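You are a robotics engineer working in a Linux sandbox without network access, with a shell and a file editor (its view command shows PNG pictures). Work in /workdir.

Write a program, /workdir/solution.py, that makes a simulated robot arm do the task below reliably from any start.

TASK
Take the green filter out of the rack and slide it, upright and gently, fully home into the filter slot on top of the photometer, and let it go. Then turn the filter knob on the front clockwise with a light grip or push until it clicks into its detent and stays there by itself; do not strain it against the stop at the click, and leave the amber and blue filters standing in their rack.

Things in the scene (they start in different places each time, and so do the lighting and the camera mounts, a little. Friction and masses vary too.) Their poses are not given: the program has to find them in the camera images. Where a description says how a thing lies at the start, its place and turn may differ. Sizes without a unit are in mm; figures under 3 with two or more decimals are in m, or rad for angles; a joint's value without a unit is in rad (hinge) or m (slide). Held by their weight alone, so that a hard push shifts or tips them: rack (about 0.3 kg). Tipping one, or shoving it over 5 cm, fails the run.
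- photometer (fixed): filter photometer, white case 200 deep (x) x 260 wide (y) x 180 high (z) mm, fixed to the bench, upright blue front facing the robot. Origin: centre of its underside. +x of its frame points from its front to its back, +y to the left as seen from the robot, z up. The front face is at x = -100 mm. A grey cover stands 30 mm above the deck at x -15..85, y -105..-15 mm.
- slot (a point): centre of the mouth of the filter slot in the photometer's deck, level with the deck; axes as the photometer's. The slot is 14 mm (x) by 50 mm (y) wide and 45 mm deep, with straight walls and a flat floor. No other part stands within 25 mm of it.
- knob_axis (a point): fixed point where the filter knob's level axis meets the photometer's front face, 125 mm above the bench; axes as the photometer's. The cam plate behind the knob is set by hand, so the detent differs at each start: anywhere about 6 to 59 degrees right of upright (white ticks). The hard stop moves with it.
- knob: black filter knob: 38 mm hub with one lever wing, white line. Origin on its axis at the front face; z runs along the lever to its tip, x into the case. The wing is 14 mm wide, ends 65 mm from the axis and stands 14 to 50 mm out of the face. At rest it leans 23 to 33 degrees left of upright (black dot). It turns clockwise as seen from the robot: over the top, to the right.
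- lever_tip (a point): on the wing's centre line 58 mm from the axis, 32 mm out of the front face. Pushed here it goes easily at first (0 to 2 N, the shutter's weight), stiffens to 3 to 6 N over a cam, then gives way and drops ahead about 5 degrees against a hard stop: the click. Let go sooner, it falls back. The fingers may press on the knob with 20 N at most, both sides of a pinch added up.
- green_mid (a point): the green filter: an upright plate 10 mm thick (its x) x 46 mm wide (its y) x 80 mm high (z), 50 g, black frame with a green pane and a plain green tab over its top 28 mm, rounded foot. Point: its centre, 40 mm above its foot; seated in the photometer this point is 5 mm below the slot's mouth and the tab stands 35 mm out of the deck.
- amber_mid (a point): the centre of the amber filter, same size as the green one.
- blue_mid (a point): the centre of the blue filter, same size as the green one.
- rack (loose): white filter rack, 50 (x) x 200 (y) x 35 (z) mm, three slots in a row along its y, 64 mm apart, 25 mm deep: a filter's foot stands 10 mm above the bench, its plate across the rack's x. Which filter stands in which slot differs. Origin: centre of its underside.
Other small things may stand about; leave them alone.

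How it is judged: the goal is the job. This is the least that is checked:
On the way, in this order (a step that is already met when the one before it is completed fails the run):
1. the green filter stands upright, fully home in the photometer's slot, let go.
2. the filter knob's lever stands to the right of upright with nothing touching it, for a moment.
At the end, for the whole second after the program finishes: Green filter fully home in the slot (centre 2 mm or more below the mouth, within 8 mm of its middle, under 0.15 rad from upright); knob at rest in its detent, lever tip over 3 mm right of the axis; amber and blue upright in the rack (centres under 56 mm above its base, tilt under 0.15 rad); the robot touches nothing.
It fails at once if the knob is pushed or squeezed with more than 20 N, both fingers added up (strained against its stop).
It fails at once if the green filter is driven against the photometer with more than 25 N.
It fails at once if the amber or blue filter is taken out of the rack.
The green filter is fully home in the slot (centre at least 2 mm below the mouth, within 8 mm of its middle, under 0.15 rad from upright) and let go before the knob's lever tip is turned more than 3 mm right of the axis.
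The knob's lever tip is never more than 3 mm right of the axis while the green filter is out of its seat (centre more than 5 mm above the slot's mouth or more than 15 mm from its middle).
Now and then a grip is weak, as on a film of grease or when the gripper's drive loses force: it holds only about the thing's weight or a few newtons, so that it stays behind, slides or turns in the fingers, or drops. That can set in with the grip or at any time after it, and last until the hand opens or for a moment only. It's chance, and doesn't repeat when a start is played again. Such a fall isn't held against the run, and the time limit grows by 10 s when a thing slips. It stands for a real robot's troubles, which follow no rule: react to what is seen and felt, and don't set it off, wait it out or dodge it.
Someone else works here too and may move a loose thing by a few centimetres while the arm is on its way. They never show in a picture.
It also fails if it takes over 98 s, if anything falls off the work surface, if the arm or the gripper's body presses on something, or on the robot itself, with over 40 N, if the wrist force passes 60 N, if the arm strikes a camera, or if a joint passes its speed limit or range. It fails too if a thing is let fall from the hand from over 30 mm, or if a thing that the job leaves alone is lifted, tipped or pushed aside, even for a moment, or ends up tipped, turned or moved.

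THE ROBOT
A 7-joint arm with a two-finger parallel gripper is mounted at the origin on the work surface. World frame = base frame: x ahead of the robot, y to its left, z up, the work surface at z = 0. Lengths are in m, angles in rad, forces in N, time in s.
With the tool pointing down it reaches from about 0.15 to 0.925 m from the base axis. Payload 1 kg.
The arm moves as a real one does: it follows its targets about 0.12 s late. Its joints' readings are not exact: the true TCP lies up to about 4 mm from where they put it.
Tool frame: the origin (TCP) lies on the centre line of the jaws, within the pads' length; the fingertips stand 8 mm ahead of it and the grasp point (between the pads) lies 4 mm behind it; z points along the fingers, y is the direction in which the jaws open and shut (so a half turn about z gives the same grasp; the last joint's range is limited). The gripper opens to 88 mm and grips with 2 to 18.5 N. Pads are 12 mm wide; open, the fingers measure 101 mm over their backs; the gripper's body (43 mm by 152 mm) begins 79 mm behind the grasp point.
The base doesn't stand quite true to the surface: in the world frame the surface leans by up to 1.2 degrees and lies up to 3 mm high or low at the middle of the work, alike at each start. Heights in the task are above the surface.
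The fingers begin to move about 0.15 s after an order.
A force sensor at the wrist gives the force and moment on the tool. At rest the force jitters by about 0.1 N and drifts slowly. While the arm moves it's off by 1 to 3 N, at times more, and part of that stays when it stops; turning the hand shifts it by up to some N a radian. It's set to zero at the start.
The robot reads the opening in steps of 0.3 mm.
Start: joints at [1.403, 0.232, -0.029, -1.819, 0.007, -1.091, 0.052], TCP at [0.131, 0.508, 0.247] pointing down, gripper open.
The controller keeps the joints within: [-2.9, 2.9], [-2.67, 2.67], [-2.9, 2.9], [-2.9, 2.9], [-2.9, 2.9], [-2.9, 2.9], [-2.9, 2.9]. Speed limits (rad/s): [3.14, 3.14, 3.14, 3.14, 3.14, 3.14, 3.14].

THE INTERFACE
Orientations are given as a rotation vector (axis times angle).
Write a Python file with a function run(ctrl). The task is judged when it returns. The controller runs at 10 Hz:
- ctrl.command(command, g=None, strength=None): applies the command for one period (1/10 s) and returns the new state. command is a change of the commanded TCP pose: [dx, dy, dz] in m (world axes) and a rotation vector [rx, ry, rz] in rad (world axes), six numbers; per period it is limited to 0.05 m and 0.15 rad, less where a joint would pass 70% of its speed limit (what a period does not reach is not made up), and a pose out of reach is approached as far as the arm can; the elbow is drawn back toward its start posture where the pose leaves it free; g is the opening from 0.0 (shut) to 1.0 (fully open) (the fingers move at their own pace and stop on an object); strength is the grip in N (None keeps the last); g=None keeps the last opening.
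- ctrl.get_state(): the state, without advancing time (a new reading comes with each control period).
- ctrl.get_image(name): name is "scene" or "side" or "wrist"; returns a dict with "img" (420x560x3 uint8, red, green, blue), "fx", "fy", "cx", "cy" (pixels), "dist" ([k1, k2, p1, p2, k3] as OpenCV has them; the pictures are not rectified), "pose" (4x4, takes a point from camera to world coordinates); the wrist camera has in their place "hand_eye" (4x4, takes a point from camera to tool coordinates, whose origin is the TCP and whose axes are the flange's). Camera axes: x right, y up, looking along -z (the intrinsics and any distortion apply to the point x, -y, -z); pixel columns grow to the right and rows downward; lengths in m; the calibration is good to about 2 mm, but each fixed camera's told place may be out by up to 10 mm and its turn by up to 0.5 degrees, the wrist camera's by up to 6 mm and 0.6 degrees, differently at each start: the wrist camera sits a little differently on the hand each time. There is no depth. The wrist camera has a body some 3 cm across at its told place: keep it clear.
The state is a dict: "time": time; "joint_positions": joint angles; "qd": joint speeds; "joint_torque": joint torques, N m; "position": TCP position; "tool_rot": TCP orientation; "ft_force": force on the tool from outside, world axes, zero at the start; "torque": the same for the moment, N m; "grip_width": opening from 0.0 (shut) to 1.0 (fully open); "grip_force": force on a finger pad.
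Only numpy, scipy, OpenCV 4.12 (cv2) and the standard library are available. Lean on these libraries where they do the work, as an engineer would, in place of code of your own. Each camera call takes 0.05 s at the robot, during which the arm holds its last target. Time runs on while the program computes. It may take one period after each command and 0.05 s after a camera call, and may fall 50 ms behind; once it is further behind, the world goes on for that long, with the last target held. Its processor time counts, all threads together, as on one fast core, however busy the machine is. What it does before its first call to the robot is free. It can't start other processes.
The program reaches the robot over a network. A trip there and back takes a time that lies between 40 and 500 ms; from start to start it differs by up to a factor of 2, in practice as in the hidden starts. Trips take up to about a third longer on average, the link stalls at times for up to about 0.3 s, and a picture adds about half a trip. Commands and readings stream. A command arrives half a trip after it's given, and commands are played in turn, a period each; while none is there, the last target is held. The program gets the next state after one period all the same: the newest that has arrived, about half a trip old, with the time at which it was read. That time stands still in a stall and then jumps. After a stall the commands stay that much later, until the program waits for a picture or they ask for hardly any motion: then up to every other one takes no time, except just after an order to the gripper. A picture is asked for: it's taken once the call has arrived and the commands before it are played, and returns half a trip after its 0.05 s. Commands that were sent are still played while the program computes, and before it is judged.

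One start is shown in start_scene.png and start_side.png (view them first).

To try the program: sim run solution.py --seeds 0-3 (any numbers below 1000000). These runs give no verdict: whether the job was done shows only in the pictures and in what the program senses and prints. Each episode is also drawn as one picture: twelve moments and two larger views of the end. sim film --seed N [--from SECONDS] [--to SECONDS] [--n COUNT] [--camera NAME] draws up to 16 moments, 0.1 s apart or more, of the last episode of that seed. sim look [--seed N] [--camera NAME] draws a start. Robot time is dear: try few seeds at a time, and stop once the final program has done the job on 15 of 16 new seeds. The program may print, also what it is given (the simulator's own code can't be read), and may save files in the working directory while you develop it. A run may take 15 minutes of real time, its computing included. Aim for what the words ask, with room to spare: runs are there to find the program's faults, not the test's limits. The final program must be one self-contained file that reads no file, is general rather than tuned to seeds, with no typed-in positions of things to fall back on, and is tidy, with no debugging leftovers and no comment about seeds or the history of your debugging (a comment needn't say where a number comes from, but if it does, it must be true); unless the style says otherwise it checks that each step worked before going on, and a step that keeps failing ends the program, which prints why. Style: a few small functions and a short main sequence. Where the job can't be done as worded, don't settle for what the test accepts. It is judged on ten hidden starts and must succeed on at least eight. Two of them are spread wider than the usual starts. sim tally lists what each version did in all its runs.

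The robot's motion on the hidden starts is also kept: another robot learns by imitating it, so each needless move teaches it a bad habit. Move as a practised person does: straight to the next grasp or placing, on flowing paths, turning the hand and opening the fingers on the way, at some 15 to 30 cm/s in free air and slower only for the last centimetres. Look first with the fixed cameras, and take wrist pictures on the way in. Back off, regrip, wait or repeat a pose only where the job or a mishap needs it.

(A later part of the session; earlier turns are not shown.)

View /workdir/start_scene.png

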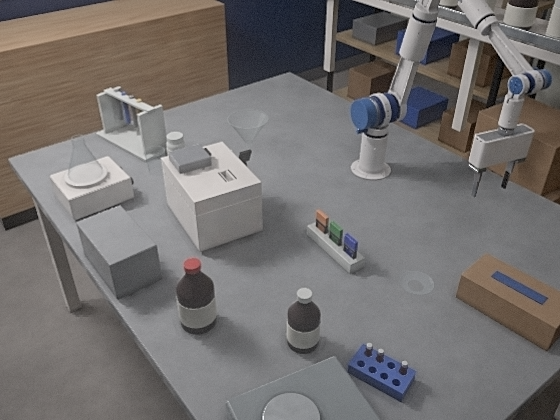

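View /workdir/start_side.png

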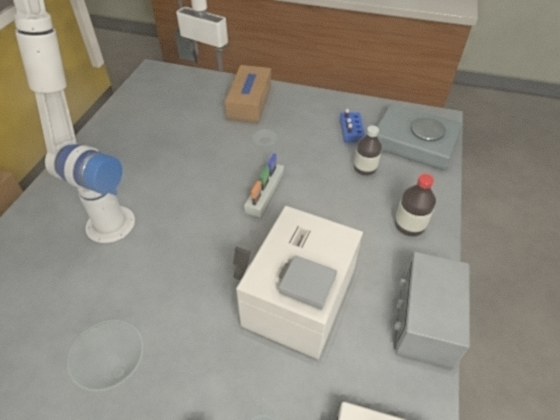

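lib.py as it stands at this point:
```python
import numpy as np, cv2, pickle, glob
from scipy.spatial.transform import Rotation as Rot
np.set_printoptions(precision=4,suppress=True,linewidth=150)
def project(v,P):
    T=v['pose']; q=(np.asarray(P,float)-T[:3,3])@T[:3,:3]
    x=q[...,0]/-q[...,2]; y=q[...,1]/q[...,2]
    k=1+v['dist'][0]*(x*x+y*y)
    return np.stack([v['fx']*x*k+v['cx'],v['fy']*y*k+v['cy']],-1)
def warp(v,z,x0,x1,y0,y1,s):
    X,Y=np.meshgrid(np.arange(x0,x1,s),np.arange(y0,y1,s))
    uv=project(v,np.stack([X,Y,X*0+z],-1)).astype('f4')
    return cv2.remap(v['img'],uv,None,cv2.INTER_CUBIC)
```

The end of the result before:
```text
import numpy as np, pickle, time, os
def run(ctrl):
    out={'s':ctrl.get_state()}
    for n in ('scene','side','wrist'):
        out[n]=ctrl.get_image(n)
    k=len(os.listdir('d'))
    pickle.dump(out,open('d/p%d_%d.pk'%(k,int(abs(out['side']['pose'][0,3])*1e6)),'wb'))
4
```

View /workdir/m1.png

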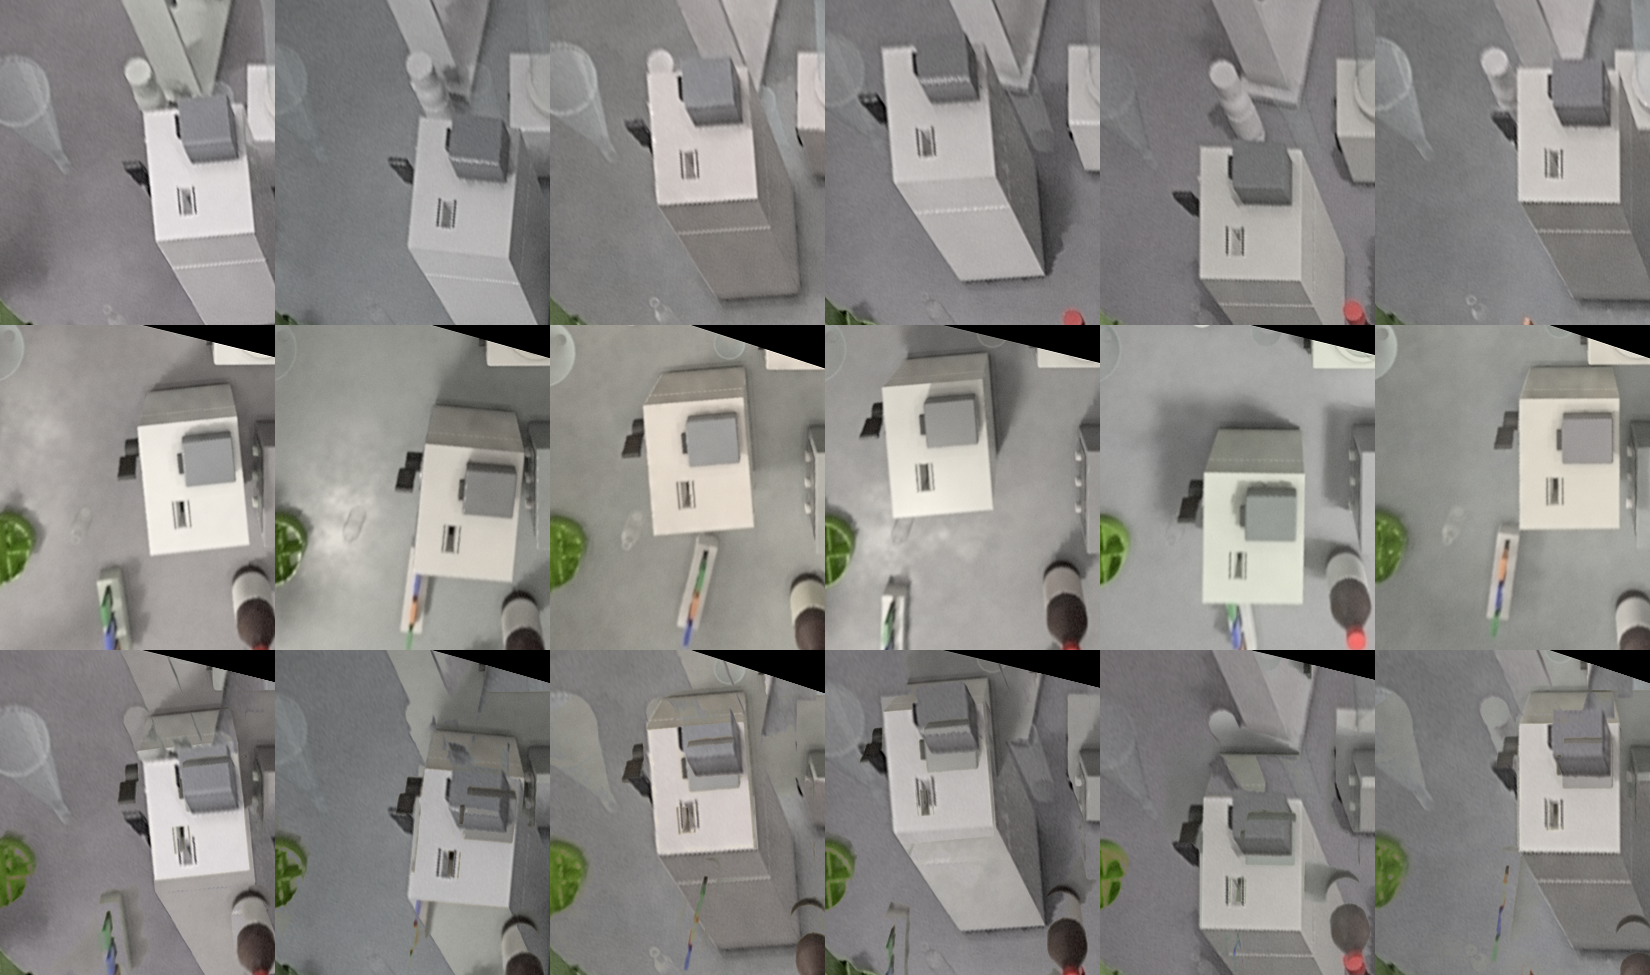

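```bash
cd /workdir; cat >> lib.py <<'E'
import itertools
DECK=.18
def rz(a): return Rot.from_rotvec([0,0,a]).as_matrix()
def on_plane(v,uv,z):
    K=np.array([[v['fx'],0,v['cx']],[0,v['fy'],v['cy']],[0,0,1]])
    n=cv2.undistortPoints(np.asarray(uv,float).reshape(-1,1,2),K,v['dist'])[:,0]
    d=np.c_[n[:,0],-n[:,1],-np.ones(len(n))]@v['pose'][:3,:3].T
    o=v['pose'][:3,3]
    return o+d*((z-o[2])/d[:,2:])
def colour_masks(img):
    h,s,v=cv2.split(cv2.cvtColor(cv2.GaussianBlur(img,(3,3),0),cv2.COLOR_RGB2HSV))
    return [(h>=lo)&(h<=hi)&(s>smin)&(v>45) for lo,hi,smin in((48,85,60),(4,22,85),(108,132,75))]
def find_rack(v):
    spots=[]
    for m in colour_masks(v['img']):
        n,_,st,c=cv2.connectedComponentsWithStats(m.astype('u1'))
        c=c[1:][(st[1:,4]>15)&(st[1:,4]<600)]
        spots.append(on_plane(v,c,.072) if len(c) else [])
    best=(.03,None)
    for t in itertools.product(*spots):
        a,b,c=sorted(t,key=lambda p:p[1])
        e=np.linalg.norm(a+c-2*b)+abs(np.linalg.norm(c-a)-.128)
        if e<best[0]: best=(e,(t[0],np.arctan2(a[0]-c[0],c[1]-a[1])))
    return best
def find_photometer(v):
    s=.004
    top=warp(v,DECK,.2,1.,-.6,.4,s).min(2).astype('f4')
    g=np.arange(-50,51)*s
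    X,Y=np.meshgrid(g,g)
    best=(0,)
    for yaw in np.radians(np.arange(-45,46,1.5)):
        x=np.cos(yaw)*X+np.sin(yaw)*Y; y=np.cos(yaw)*Y-np.sin(yaw)*X
        out=np.maximum(abs(x)-.1,abs(y)-.13)
        cover=np.maximum(abs(x-.035)-.05,abs(y+.052)-.05)<0
        light=(out<0)&~cover; rim=(out>0)&(out<.02)
        t=(light/light.sum()-.7*rim/rim.sum()-.3*cover/cover.sum()).astype('f4')
        _,sc,_,(i,j)=cv2.minMaxLoc(cv2.matchTemplate(top,t,cv2.TM_CCORR))
        if sc>best[0]: best=(sc,np.array([.2+(i+50)*s,-.6+(j+50)*s,0]),yaw)
    return best
E
python3 -c "
from lib import *
import time
rows=[]
for f in sorted(glob.glob('d/p*')):
    d=pickle.load(open(f,'rb'))
    t=time.process_time();sc,p,yaw=find_photometer(d['side']);print(sc,p,yaw,time.process_time()-t, find_rack(d['scene']),find_rack(d['side']))
    X,Y=np.meshgrid(np.arange(-.17,.13,.001),np.arange(-.15,.15,.001))
    uv=project(d['side'],np.stack([X,Y,X*0+.18],-1)@rz(yaw).T+p).astype('f4')
    rows.append(cv2.remap(d['side']['img'],uv,None,cv2.INTER_CUBIC))
cv2.imwrite('m1.png',np.hstack(rows)[...,::-1])
"
```

View /workdir/m1.png

```text
74.15628051757812 [ 0.684 -0.128  0.   ] -0.10471975511965978 0.06331642199999998 (np.float64(0.026525468318117154), (array([0.4931, 0.2307, 0.072 ]), np.float64(-0.19278527185460353))) (np.float64(0.014941315825094809), (array([0.4849, 0.2189, 0.072 ]), np.float64(-0.14087350703684853)))
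57.180381774902344 [ 0.684 -0.076  0.   ] 0.10471975511965978 0.06223514400000019 (np.float64(0.004719906698352018), (array([0.5399, 0.2704, 0.072 ]), np.float64(0.11973337660122783))) (0.03, None)
57.728355407714844 [ 0.596 -0.168  0.   ] -0.07853981633974483 0.06273612900000014 (np.float64(0.012627771252518592), (array([0.5924, 0.1219, 0.072 ]), np.float64(0.22812778595303368))) (0.03, None)
58.693397521972656 [ 0.524 -0.204  0.   ] -0.07853981633974483 0.06254104599999999 (np.float64(0.0033261024431178194), (array([0.3919, 0.2386, 0.072 ]), np.float64(0.021947655445891116))) (0.03, None)
63.3350944519043 [ 0.708 -0.392  0.   ] -0.6021385919380436 0.06304105500000001 (np.float64(0.01065086809299353), (array([0.5384, 0.2005, 0.072 ]), np.float64(-0.17767219302475698))) (0.03, None)
54.25017166137695 [ 0.688 -0.172  0.   ] 0.0 0.06236585700000008 (np.float64(0.007009802901054465), (array([0.5138, 0.2299, 0.072 ]), np.float64(0.13239931468463714))) (0.03, None)
```

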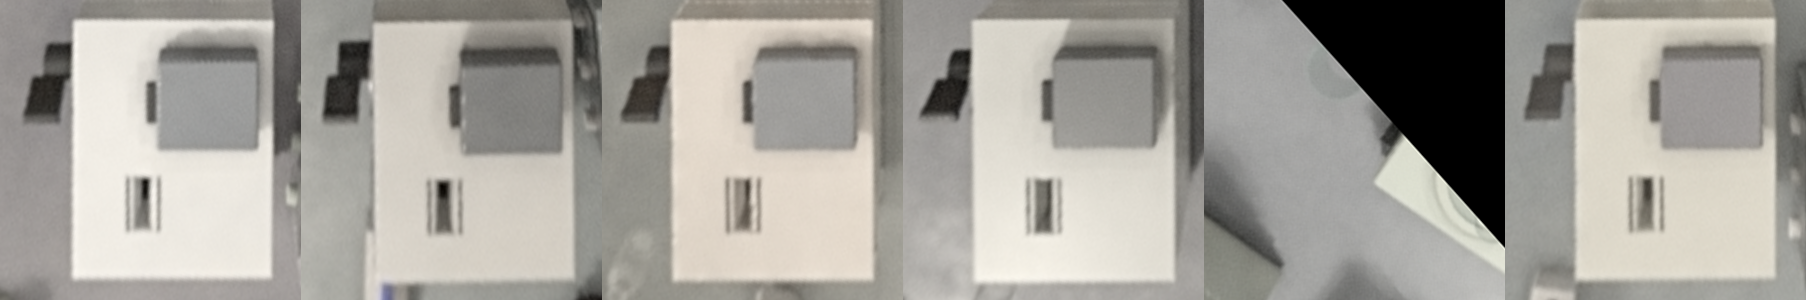

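```bash
cd /workdir; python3 - <<'E'
s=open('lib.py').read()
s=s[:s.index('def find_photometer')].replace("cv2.INTER_CUBIC)","cv2.INTER_LINEAR,borderMode=cv2.BORDER_REPLICATE)")
s+='''
def slopes(a,soft):
    a=cv2.GaussianBlur(a.astype('f4'),(0,0),1)
    g=np.dstack(np.gradient(a))
    return g/(np.linalg.norm(g,axis=2,keepdims=True)+soft)
def find_photometer(v):
    s=.004
    top=slopes(warp(v,DECK,.2,1.,-.6,.4,s).min(2),4)
    g=np.arange(-46,47)*s
    X,Y=np.meshgrid(g,g)
    best=(0,)
    for yaw in np.radians(np.arange(-45,46,1.5)):
        x=np.cos(yaw)*X+np.sin(yaw)*Y; y=np.cos(yaw)*Y-np.sin(yaw)*X
        deck=np.maximum(abs(x)-.1,abs(y)-.13)
        cover=np.maximum(abs(x-.035)-.05,abs(y+.052)-.05)
        t=slopes(np.clip(np.maximum(deck,-cover)/-s+.5,0,1),1)
        _,sc,_,(i,j)=cv2.minMaxLoc(cv2.matchTemplate(top,t/np.linalg.norm(t,axis=2).sum(),cv2.TM_CCORR))
        if sc>best[0]: best=(sc,np.array([.2+(i+46)*s,-.6+(j+46)*s,0]),yaw)
    return best
'''
open('lib.py','w').write(s)
E
python3 -c "
from lib import *
import time
for f in sorted(glob.glob('d/p*')):
    d=pickle.load(open(f,'rb'))
    t=time.process_time();print(find_photometer(d['side']),time.process_time()-t,find_photometer(d['scene']))
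"
cat > ex_body.py <<'E'
def down(yaw): return Rot.from_matrix(rz(yaw+np.pi/2)@np.diag([1,-1,-1.]))
class Arm:
    def __init__(s,c):
        s.c=c; s.st=c.get_state(); s.p=s.st['position'].copy(); s.R=Rot.from_rotvec(s.st['tool_rot']); s.log=[]; s.pics=[]
    def step(s,p=None,R=None,**k):
        p=s.p if p is None else p; R=s.R if R is None else R
        s.st=s.c.command(np.r_[p-s.p,(R*s.R.inv()).as_rotvec()],**k); s.p=np.array(p); s.R=R
        s.log.append((s.p,s.R.as_rotvec(),s.st))
    def move(s,p,R=None,v=.2,**k):
        R=s.R if R is None else R
        p0,R0=s.p,s.R; w=(R*R0.inv()).as_rotvec()
        n=int(max(np.linalg.norm(p-p0)/v,np.linalg.norm(w)/.8,.4)*15)
        for i in range(1,n+1):
            u=.5-.5*np.cos(np.pi*i/n); s.step(p0+(p-p0)*u,Rot.from_rotvec(w*u)*R0,**k)
    def wait(s,n,**k):
        for _ in range(n): s.step(**k)
    def pic(s,tag):
        v=s.c.get_image('wrist'); st=s.c.get_state()
        T=np.eye(4); T[:3,:3]=Rot.from_rotvec(st['tool_rot']).as_matrix(); T[:3,3]=st['position']
        v['tool']=T; v['pose']=T@v['hand_eye']; v['tag']=tag; v['st']=st; v['cmd']=s.p; v['i']=len(s.log); s.pics.append(v); return v
E
cat > ex_main.py <<'E'
def run(c):
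    a=Arm(c)
    sc,sd=c.get_image('scene'),c.get_image('side')
    _,(g,gy)=find_rack(sc); _,pp,py=find_photometer(sd)
    try:
        a.move(np.r_[g[:2],.17],down(gy),g=.5); a.pic('h17'); a.wait(3); a.pic('h17b')
        a.move(np.r_[g[:2],.12]); a.wait(2); a.pic('h12')
        a.move(np.r_[g[:2],.29]); 
        slot=pp+rz(py)@[-.028,.055,.18]
        a.move(slot+[0,0,.11],down(py),g=0.12); a.wait(2); a.pic('s11')
        a.move(slot+[0,0,.08]); a.wait(2); a.pic('s8')
        k=pp+rz(py)@[-.132,0,.24]
        a.move(k,g=0);a.wait(2); a.pic('k')
        k=pp+rz(py)@[-.132,-.02,.24]
        a.move(k,down(py+np.pi/2),g=1);a.wait(2); a.pic('k90')
    finally:
        pickle.dump(dict(scene=sc,side=sd,log=a.log,pics=a.pics,g=g,gy=gy,pp=pp,py=py),open('d/e1.pk','wb'))
E
cat lib.py ex_body.py ex_main.py > ex.py; sim run ex.py --seeds 4
cat > show.py <<'E'
import sys
from lib import *
d=pickle.load(open(sys.argv[1],'rb'))
ims=[]
for v in d['pics']:
    print(v['tag'],v['st']['time'],v['st']['position'],v['cmd'],v['st']['qd'].round(2))
    ims.append(cv2.putText(v['img'].copy(),v['tag'],(5,20),0,.7,(255,0,0),2))
while len(ims)%3: ims.append(ims[0]*0)
cv2.imwrite('m1.png',np.vstack([np.hstack(ims[i:i+3]) for i in range(0,len(ims),3)])[...,::-1])
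E
python3 show.py d/e1.pk
```

View /workdir/m1.png

```text
(0.6561652421951294, array([ 0.688, -0.132,  0.   ]), np.float64(-0.10471975511965978)) 0.39897522899999993 (0.5140663385391235, array([ 0.696, -0.108,  0.   ]), np.float64(-0.10471975511965978))
(0.5892798900604248, array([ 0.688, -0.076,  0.   ]), np.float64(0.07853981633974483)) 0.3911645159999999 (0.41792166233062744, array([ 0.676, -0.076,  0.   ]), np.float64(0.10471975511965978))
(0.6054284572601318, array([ 0.596, -0.168,  0.   ]), np.float64(-0.07853981633974483)) 0.3843418860000001 (0.5162085890769958, array([ 0.604, -0.18 ,  0.   ]), np.float64(-0.07853981633974483))
(0.5707299709320068, array([ 0.528, -0.208,  0.   ]), np.float64(-0.07853981633974483)) 0.3911186139999998 (0.4295750856399536, array([ 0.528, -0.224,  0.   ]), np.float64(-0.07853981633974483))
(0.5925154089927673, array([ 0.608, -0.024,  0.   ]), np.float64(0.0)) 0.4045235680000001 (0.46145015954971313, array([ 0.6  , -0.024,  0.   ]), np.float64(0.0))
(0.6035419702529907, array([ 0.688, -0.176,  0.   ]), np.float64(0.0)) 0.39024442699999984 (0.49949946999549866, array([ 0.684, -0.18 ,  0.   ]), np.float64(0.0))
seed 4: ran (16.89 s, 0.15 s of it while the program computed)
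  peaks (forces smoothed over 0.04 s; joint_speed as a share of its limit): {'wrist_N': 0.38, 'joint_speed': 0.69}
seed 4 drawn, picture: /workdir/pics/film_7_4.png
1 run
h17 4.3167 [0.5138 0.2301 0.1704] [0.5138 0.2299 0.17  ] [ 0.  0.  0.  0. -0. -0. -0.]
h17b 4.7917 [0.5145 0.2303 0.17  ] [0.5138 0.2299 0.17  ] [-0.02 -0.    0.02 -0.   -0.01 -0.    0.01]
h12 5.7583 [0.514  0.23   0.1202] [0.5138 0.2299 0.12  ] [-0.01  0.    0.01 -0.   -0.01  0.    0.01]
s11 10.1333 [ 0.6605 -0.1206  0.29  ] [ 0.66  -0.121  0.29 ] [-0.02 -0.    0.03 -0.   -0.01  0.    0.01]
s8 11.1 [ 0.6602 -0.121   0.2601] [ 0.66  -0.121  0.26 ] [-0.01 -0.    0.02 -0.   -0.01  0.    0.01]
k 12.275 [ 0.5561 -0.1768  0.2404] [ 0.556 -0.176  0.24 ] [-0.01 -0.    0.01 -0.   -0.01  0.   -0.  ]
k90 15.5583 [ 0.5562 -0.1958  0.2403] [ 0.556 -0.196  0.24 ] [ 0.  0.  0.  0. -0. -0. -0.]
```

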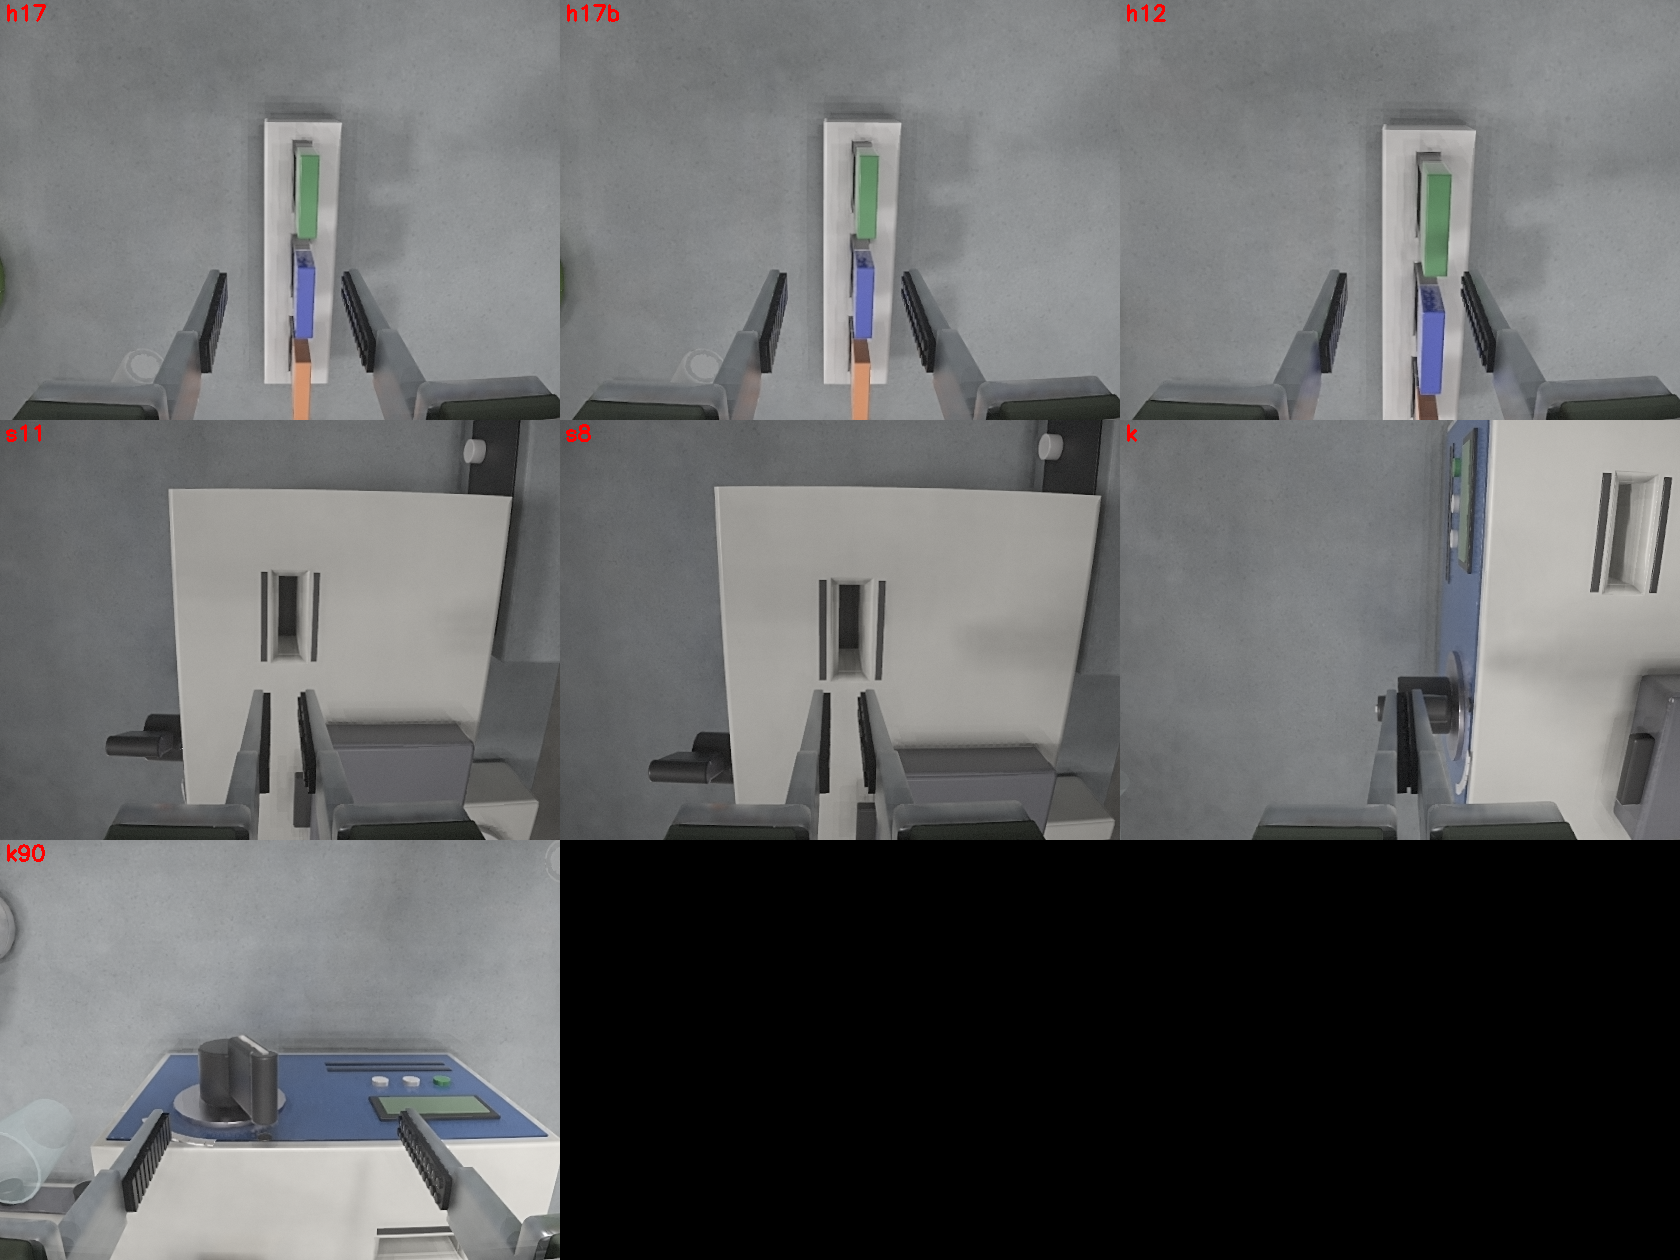

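```bash
cd /workdir; python3 -c "
from lib import *
d=pickle.load(open('d/e1.pk','rb'))
P={v['tag']:v for v in d['pics']}
def z(im,x,y,w,h,k): return cv2.resize(im[y:y+h,x:x+w],None,fx=k,fy=k,interpolation=cv2.INTER_CUBIC)
v=P['s8']
X,Y=np.meshgrid(np.arange(-.03,.03,.0001),np.arange(.04,-.04,-.0001))
uv=project(v,np.stack([X+.66,Y-.121,X*0+.18],-1)).astype('f4')
a=cv2.remap(v['img'],uv,None,cv2.INTER_CUBIC)
top=np.hstack([a,z(P['h12']['img'],180,130,220,160,5)])
w=pickle.load(open(sorted(glob.glob('d/p*'))[0],'rb'))['wrist']['img']
bot=np.hstack([z(P['k90']['img'],130,180,200,140,4),z(w,110,260,75,140,4),z(P['h12']['img'],180,260,75,140,4),z(P['h12']['img'],320,260,75,140,4)])
cv2.imwrite('m1.png',np.vstack([top,bot])[...,::-1])
print(on_plane(v,[[155,67],[540,75],[174,380]],.18))
cv2.imwrite('m2.png',np.vstack([np.hstack([pickle.load(open(f,'rb'))['wrist']['img'] for f in sorted(glob.glob('d/p*'))[i:i+3]]) for i in (0,3)])[...,::-1])
for p,r,s in d['log'][::3]: print(round(s['time'],2),p,s['position'],s['ft_force'].round(2),round(s['grip_width'],3))
"
```

View /workdir/m1.png

View /workdir/m2.png

```text
[[ 0.5976 -0.0358  0.18  ]
 [ 0.793  -0.0372  0.18  ]
 [ 0.5943 -0.2191  0.18  ]]
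0.56 [0.1315 0.5078 0.246 ] [0.1307 0.5084 0.2462] [ 0.01 -0.13  0.01] 1.001
0.86 [0.1429 0.4995 0.2437] [0.1336 0.5072 0.2459] [0.15 0.48 0.06] 0.718
1.15 [0.1673 0.4818 0.2389] [0.1503 0.4945 0.2427] [-0.03  0.49  0.54] 0.503
1.45 [0.2028 0.456  0.2318] [0.179  0.4736 0.237 ] [ 1.04  0.18 -0.52] 0.499
1.76 [0.247  0.4239 0.223 ] [0.2177 0.4455 0.2294] [ 0.83 -0.58 -0.69] 0.499
2.06 [0.2965 0.3878 0.2132] [0.2639 0.4118 0.2213] [0.8  0.27 0.96] 0.499
2.36 [0.348  0.3504 0.203 ] [0.3144 0.3751 0.2115] [ 0.54 -0.75 -0.28] 0.499
2.65 [0.3975 0.3144 0.1931] [0.3631 0.3378 0.2006] [ 0.05 -0.31  0.95] 0.499
2.96 [0.4417 0.2823 0.1843] [0.4124 0.3019 0.1908] [-0.02  1.52 -0.06] 0.499
3.25 [0.4772 0.2565 0.1773] [0.4535 0.2707 0.183 ] [ 0.6   0.48 -0.47] 0.499
3.56 [0.5016 0.2388 0.1724] [0.4863 0.247  0.1764] [ 0.55 -0.17  0.31] 0.499
3.86 [0.513  0.2304 0.1702] [0.5067 0.2347 0.1719] [ 0.16 -0.18  0.14] 0.499
4.52 [0.5138 0.2299 0.17  ] [0.5139 0.2301 0.1704] [ 0.11 -0.11  0.07] 0.499
4.99 [0.5138 0.2299 0.1575] [0.5144 0.2301 0.1694] [ 0.26 -0.11  0.09] 0.499
5.28 [0.5138 0.2299 0.1233] [0.514  0.23   0.1453] [0.25 0.19 0.27] 0.499
5.59 [0.5138 0.2299 0.12  ] [0.5136 0.2298 0.1207] [ 0.53  0.09 -0.07] 0.499
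6.05 [0.5138 0.2299 0.1449] [0.5125 0.2292 0.123 ] [ 0.48 -0.03 -0.66] 0.499
6.36 [0.5138 0.2299 0.205 ] [0.5136 0.2298 0.1656] [-0.78 -0.21 -0.53] 0.499
6.66 [0.5138 0.2299 0.2651] [0.5139 0.2299 0.2278] [-0.12 -0.59  0.19] 0.499
6.96 [0.5138 0.2299 0.29  ] [0.5141 0.23   0.2786] [ 0.82 -0.25  0.67] 0.499
7.25 [0.5179 0.22   0.29  ] [0.5143 0.2285 0.2898] [ 0.25  0.01 -0.12] 0.442
7.56 [0.5298 0.1916 0.29  ] [0.5211 0.213  0.2904] [0.38 0.2  0.41] 0.121
7.85 [0.548  0.1478 0.29  ] [0.5353 0.1788 0.2912] [ 0.53 -0.09  0.34] 0.121
8.16 [0.5706 0.0935 0.29  ] [0.5559 0.1296 0.2905] [ 0.74 -1.49  0.17] 0.121
8.45 [0.5951 0.0348 0.29  ] [0.5787 0.0748 0.2904] [-0.93  0.11  0.42] 0.121
8.75 [ 0.6186 -0.0217  0.29  ] [0.603  0.0162 0.2904] [ 0.25  0.29 -0.74] 0.121
9.05 [ 0.6386 -0.0696  0.29  ] [ 0.6253 -0.0392  0.2904] [-0.61  0.2   0.71] 0.121
9.35 [ 0.6528 -0.1036  0.29  ] [ 0.6437 -0.0822  0.2904] [0.18 0.03 0.78] 0.121
9.66 [ 0.6595 -0.1199  0.29  ] [ 0.6559 -0.1108  0.2903] [ 0.4  -0.39  0.42] 0.121
9.95 [ 0.66  -0.121  0.29 ] [ 0.6599 -0.1205  0.2903] [ 0.11 -0.41 -0.04] 0.121
10.43 [ 0.66  -0.121  0.275] [ 0.6608 -0.1209  0.2879] [ 0.11  0.08 -0.17] 0.121
10.73 [ 0.66  -0.121  0.26 ] [ 0.6599 -0.1209  0.2679] [ 0.14 -0.83 -0.44] 0.121
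11.2 [ 0.656  -0.1231  0.2592] [ 0.6602 -0.121   0.2599] [ 0.18  0.01 -0.1 ] 0.121
11.51 [ 0.608  -0.1485  0.25  ] [ 0.6437 -0.1285  0.256 ] [ 1.29  0.82 -0.59] 0.004
11.81 [ 0.56   -0.1739  0.2408] [ 0.5886 -0.1577  0.2462] [ 0.41 -0.11  0.54] 0.004
12.11 [ 0.556 -0.176  0.24 ] [ 0.5572 -0.175   0.2406] [ 0.15 -0.25 -0.12] 0.004
12.58 [ 0.556  -0.1765  0.24  ] [ 0.5562 -0.1761  0.2403] [ 0.36  0.02 -0.11] 0.091
12.88 [ 0.556 -0.178  0.24 ] [ 0.5561 -0.1769  0.2404] [ 0.43 -0.02  0.27] 0.692
13.18 [ 0.556  -0.1804  0.24  ] [ 0.5561 -0.1789  0.2404] [ 0.8  -0.05 -0.16] 0.998
13.47 [ 0.556  -0.1833  0.24  ] [ 0.5562 -0.1814  0.2404] [ 0.57 -0.14  0.18] 1.001
13.78 [ 0.556  -0.1865  0.24  ] [ 0.5564 -0.1844  0.2404] [ 0.04 -0.26 -0.3 ] 1.001
14.08 [ 0.556  -0.1897  0.24  ] [ 0.5564 -0.1878  0.2404] [ 1.44  0.96 -0.33] 1.001
14.38 [ 0.556  -0.1925  0.24  ] [ 0.5563 -0.1908  0.2392] [ 0.63 -0.36  0.23] 1.001
14.68 [ 0.556  -0.1946  0.24  ] [ 0.5566 -0.1924  0.24  ] [ 0.75  0.26 -0.31] 1.001
14.98 [ 0.556  -0.1958  0.24  ] [ 0.5562 -0.1953  0.2404] [ 1.01  0.15 -0.01] 1.001
15.28 [ 0.556 -0.196  0.24 ] [ 0.5562 -0.196   0.2406] [ 1.08 -0.37  0.23] 1.001
```

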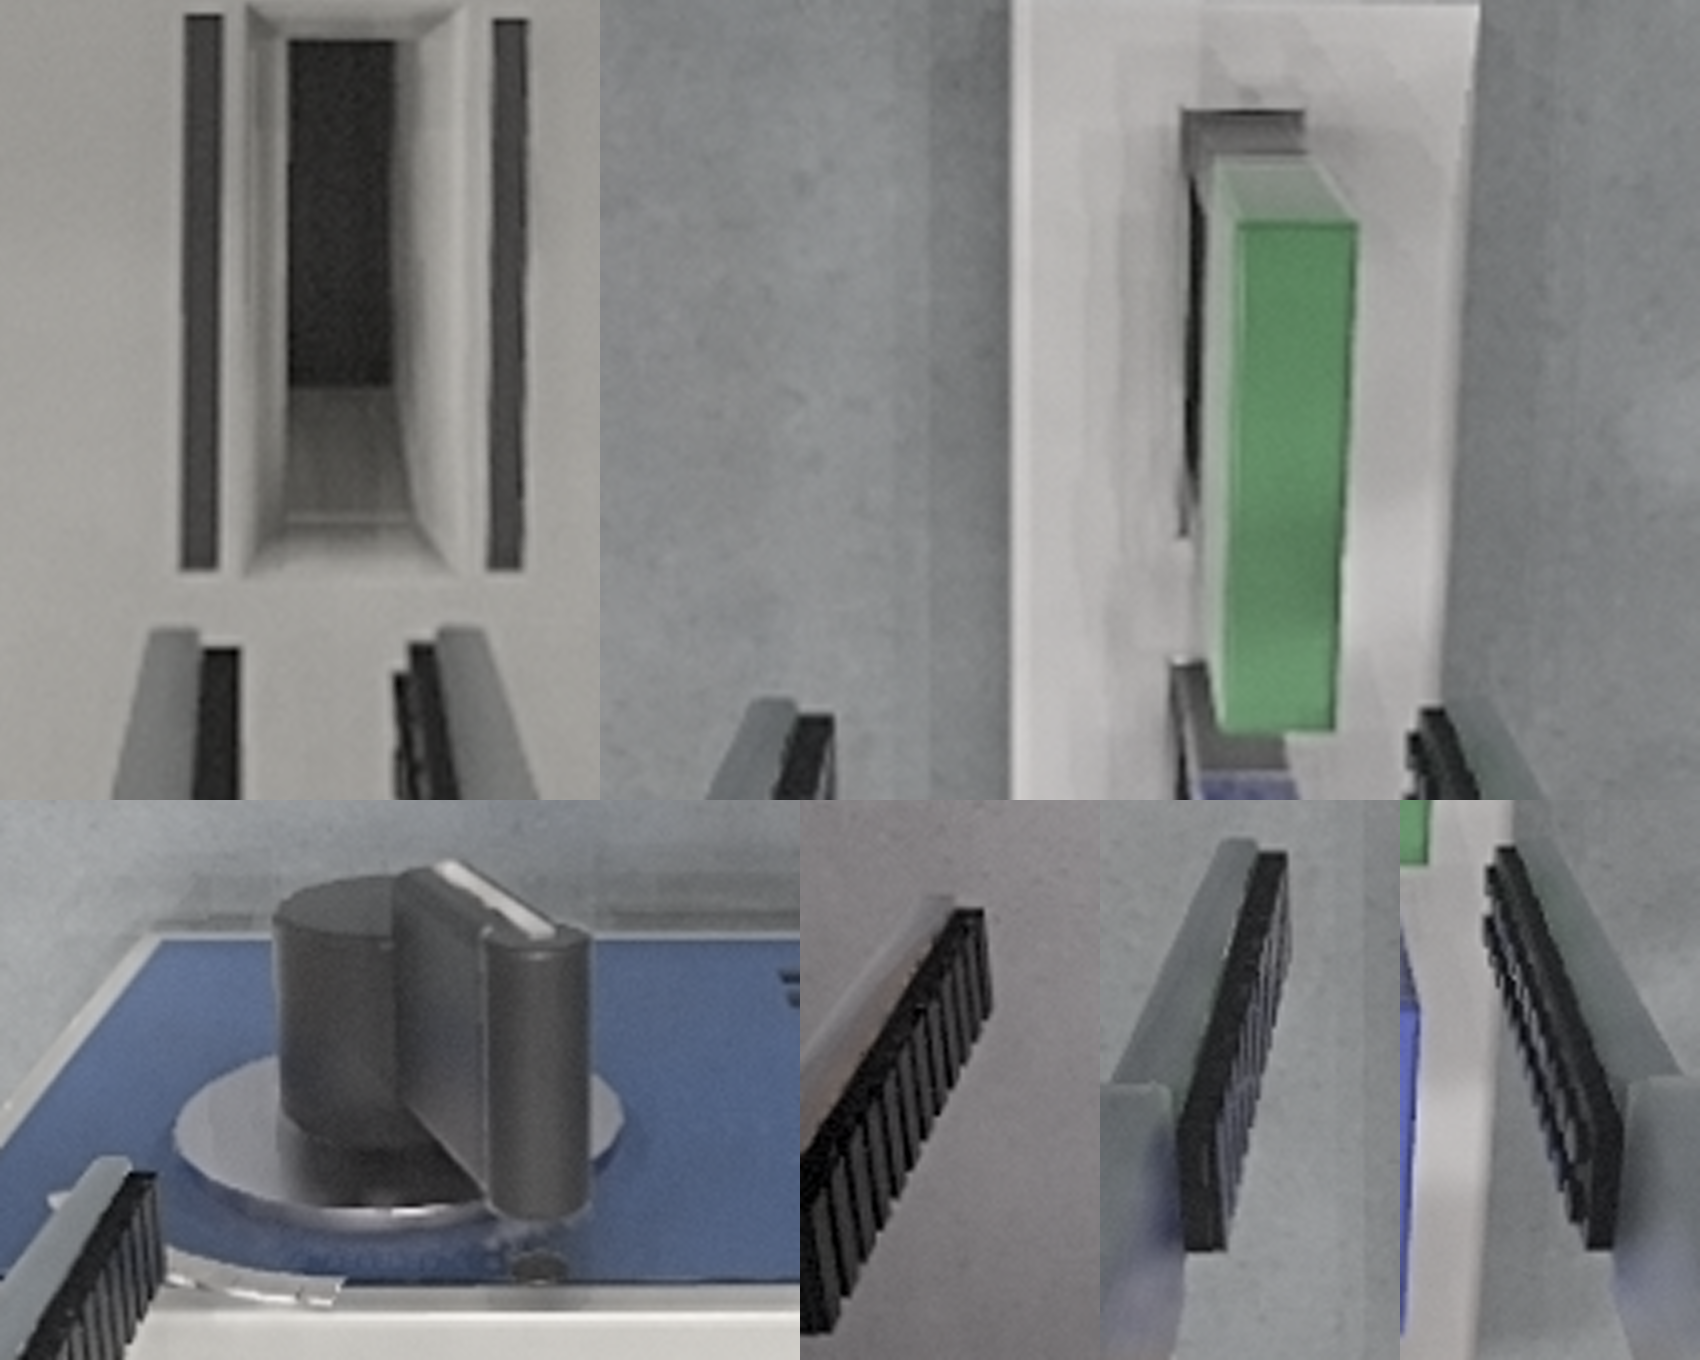

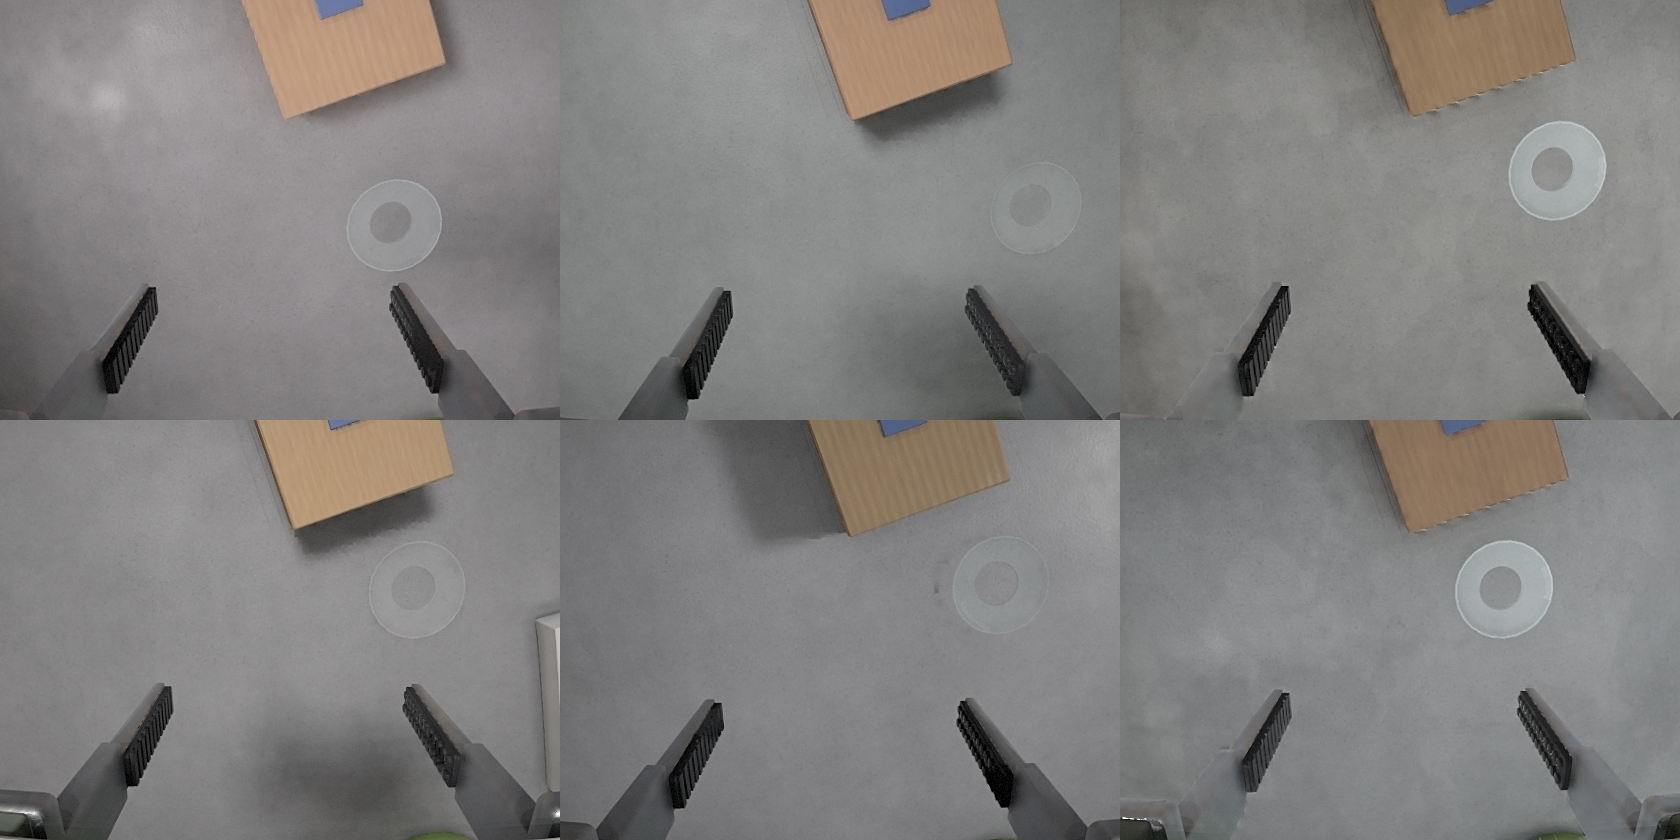

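```bash
cd /workdir; cat >> lib.py <<'E'
from scipy.optimize import least_squares
from scipy.ndimage import map_coordinates
def pad_tips(v,pad):
    g=cv2.GaussianBlur(v['img'].max(2),(3,3),0)
    out=[]
    for u,r in project({**v,'pose':v['hand_eye']},pad).astype(int):
        w=g[r-30:r+60,u-45:u+45]
        dark=w<.5*(np.percentile(w,2)+np.median(w))-5
        n,lab,st,_=cv2.connectedComponentsWithStats(dark.astype('u1'))
        rows,cols=np.nonzero(lab==1+st[1:,4].argmax())
        top=rows<rows.min()+3
        out.append([u-45+cols[top].mean(),r-30+rows.min()-.5])
    return np.array(out)
def calib(v,pad):
    uv=pad_tips(v,pad)
    r=least_squares(lambda d:(project({**v,'pose':v['hand_eye']},pad-d)-uv).ravel(),np.zeros(3))
    return r.x,uv,r.fun
def fit(v,edges,x0,reach=(10,4,3),prior=(1,1,1,1)):
    g=v['img'].min(2).astype('f4')
    s=np.linspace(.1,.9,12)[:,None]
    P=np.vstack([np.add(a,np.subtract(b,a)*s) for a,b in edges]); D=np.repeat([np.subtract(b,a) for a,b in edges],12,0)
    x=np.array(x0)
    pr=lambda x,P:project(v,P@rz(x[3]).T+x[:3])
    for r in reach:
        uv=pr(x,P); t=pr(x,P+.01*D)-uv; n=t[:,::-1]*[1,-1]/np.linalg.norm(t,axis=1)[:,None]
        o=np.arange(-r-1,r+1.1,.25)
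        S=uv[:,None]+o[:,None]*n[:,None]
        I=map_coordinates(g,[S[...,1],S[...,0]],order=1,cval=np.nan)
        G=I[:,8:]-I[:,:-8]; ok=np.nan_to_num(G.max(1))>15
        hit=uv+n*o[4:-4][np.nan_to_num(G).argmax(1)][:,None]
        res=least_squares(lambda x:((pr(x,P)-hit)*n).sum(1)[ok],x,loss='cauchy',x_scale=1e-3); x=res.x
    e=np.full(len(P),np.nan); e[ok]=res.fun
    return x,e.reshape(-1,12)
def rect(x0,x1,y0,y1): 
    c=[(x0,y0,0),(x1,y0,0),(x1,y1,0),(x0,y1,0)]
    return list(zip(c,c[1:]+c[:1]))
E
python3 -c "
from lib import *
pad=np.array([[.006,-.0455,.008],[.006,.0455,.008]])
for f in sorted(glob.glob('d/p*')):
    v=pickle.load(open(f,'rb'))['wrist']; x,uv,e=calib(v,pad); print(x*1e3,uv.ravel(),e)
d=pickle.load(open('d/e1.pk','rb'))
P={v['tag']:v for v in d['pics']}
for t in ('s11','s8'):
    v=P[t]
    E=rect(-.1,.1,-.13,.13)[1:]
    x,e=fit(v,E,[.695,-.168,.18,0]); print(x,np.nanmedian(e,1),np.nanstd(e,1))
    X,Y=np.meshgrid(np.arange(-.06,0,.0001),np.arange(.01,.1,.0001))
    uv=project(v,np.stack([X,Y,X*0],-1)@rz(x[3]).T+x[:3]).astype('f4')
    a=cv2.remap(v['img'],uv,None,cv2.INTER_CUBIC).min(2).astype(float)
    p=a[300:600].mean(0); i=np.nonzero(np.diff(p<115))[0]; print(-60+i*.1)
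    for c in ((i[0]+i[1])//2,(i[-1]+i[-2])//2): print(10+.1*np.nonzero(np.diff(a[:,c-5:c+5].mean(1)<115))[0])
v=P['k90']
for uv in ([173.5,263],[286,259],[229,285],[245,196],[268,213],[252,281],[276,281]):
  print(uv,[((on_plane(v,[uv],z)[0]-[x[0],x[1],x[2]-.18])@rz(x[3])*1e3).round(1) for z in (x[2]-.055,x[2])])
"
```

```text
[1.6142 3.7748 3.7996] [151.125  286.5    395.8333 285.5   ] [ 0.0063 -0.5376  0.006   0.5372]
[ 2.4137 -2.0914  5.0795] [166.   290.5  412.08 288.5 ] [ 0.0091 -0.8494  0.0114  0.8529]
[-0.3539 -1.9735  6.9533] [163.8333 285.5    414.0476 284.5   ] [ 0.0037 -0.3583  0.0046  0.3598]
[-5.0664 -1.7648  1.0538] [166.1538 266.5    410.0476 266.5   ] [-0.0007  0.0924 -0.0009 -0.0927]
[-0.7877  1.2863  4.949 ] [156.32 282.5  403.85 280.5 ] [ 0.0102 -0.9638  0.0108  0.9651]
[-2.0655 -0.3714 -1.0525] [164.4583 272.5    404.0476 270.5   ] [ 0.0079 -0.9335  0.009   0.9359]
[ 0.6946 -0.166   0.1764 -0.0115] [-0.0334  0.0111 -0.0275] [0.7305 0.4133 0.2317]
[-47.1 -43.2 -39.3 -38.1 -37.  -23.8 -15.8 -12.2]
[26.1 82.6]
[26.5 82.5]
[ 0.6946 -0.1663  0.1766 -0.0093] [-0.1702 -0.0104  0.1029] [0.6862 0.2715 0.4206]
[-47.2 -43.1 -39.5 -38.  -36.8 -23.3 -15.9 -12.1]
[19.1 26.3 82.9]
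[26.5 82.8]
[173.5, 263] [array([-102.2, -100.8,  125. ]), array([-126.1,  -86.5,  180. ])]
[286, 259] [array([-105.1,  -27.3,  125. ]), array([-128.4,  -28.6,  180. ])]
[229, 285] [array([-86.5, -64.9, 125. ]), array([-113.7,  -58.2,  180. ])]
[245, 196] [array([-147.3,  -52.9,  125. ]), array([-161.6,  -48.7,  180. ])]
[268, 213] [array([-136.3,  -38.7,  125. ]), array([-152.9,  -37.6,  180. ])]
[252, 281] [array([-89.5, -49.6, 125. ]), array([-116.1,  -46.2,  180. ])]
[276, 281] [array([-89.4, -33.8, 125. ]), array([-116. ,  -33.7,  180. ])]
```

```bash
cd /workdir; python3 -c "
from lib import *
d=pickle.load(open('d/e1.pk','rb'))
P={v['tag']:v for v in d['pics']}
w=pickle.load(open(sorted(glob.glob('d/p*'))[-1],'rb'))['wrist']
vs=[(w,1),(P['h17'],.5),(P['h12'],.5)]
obs=[(v,g,pad_tips(v,np.array([[.006,-.044*g-.0015,.008],[.006,.044*g+.0015,.008]]))) for v,g in vs]
obs.append((P['s8'],.12,np.array([[266.3,272.5],[302.5,272.]])))
print([o[2] for o in obs])
def f(x):
    return np.ravel([project({**v,'pose':v['hand_eye']},np.array([[.006,-.044*g-x[3],.008],[.006,.044*g+x[3],.008]])-x[:3])-uv for v,g,uv in obs[:3]])
r=least_squares(f,np.zeros(4));print(r.x*1e3,r.fun)
"
```

```text
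[array([[164.4583, 272.5   ],
       [404.0476, 270.5   ]]), array([[222.3478, 272.5   ],
       [346.6842, 271.5   ]]), array([[222.1667, 272.5   ],
       [347.1875, 271.5   ]]), array([[266.3, 272.5],
       [302.5, 272. ]])]
[-1.9467 -0.4204 -1.2447  1.5621] [ 0.1224 -0.8597  0.1257  1.0075 -0.1451 -0.5015  0.1971  0.4299  0.036  -0.5015 -0.3062  0.4299]
```

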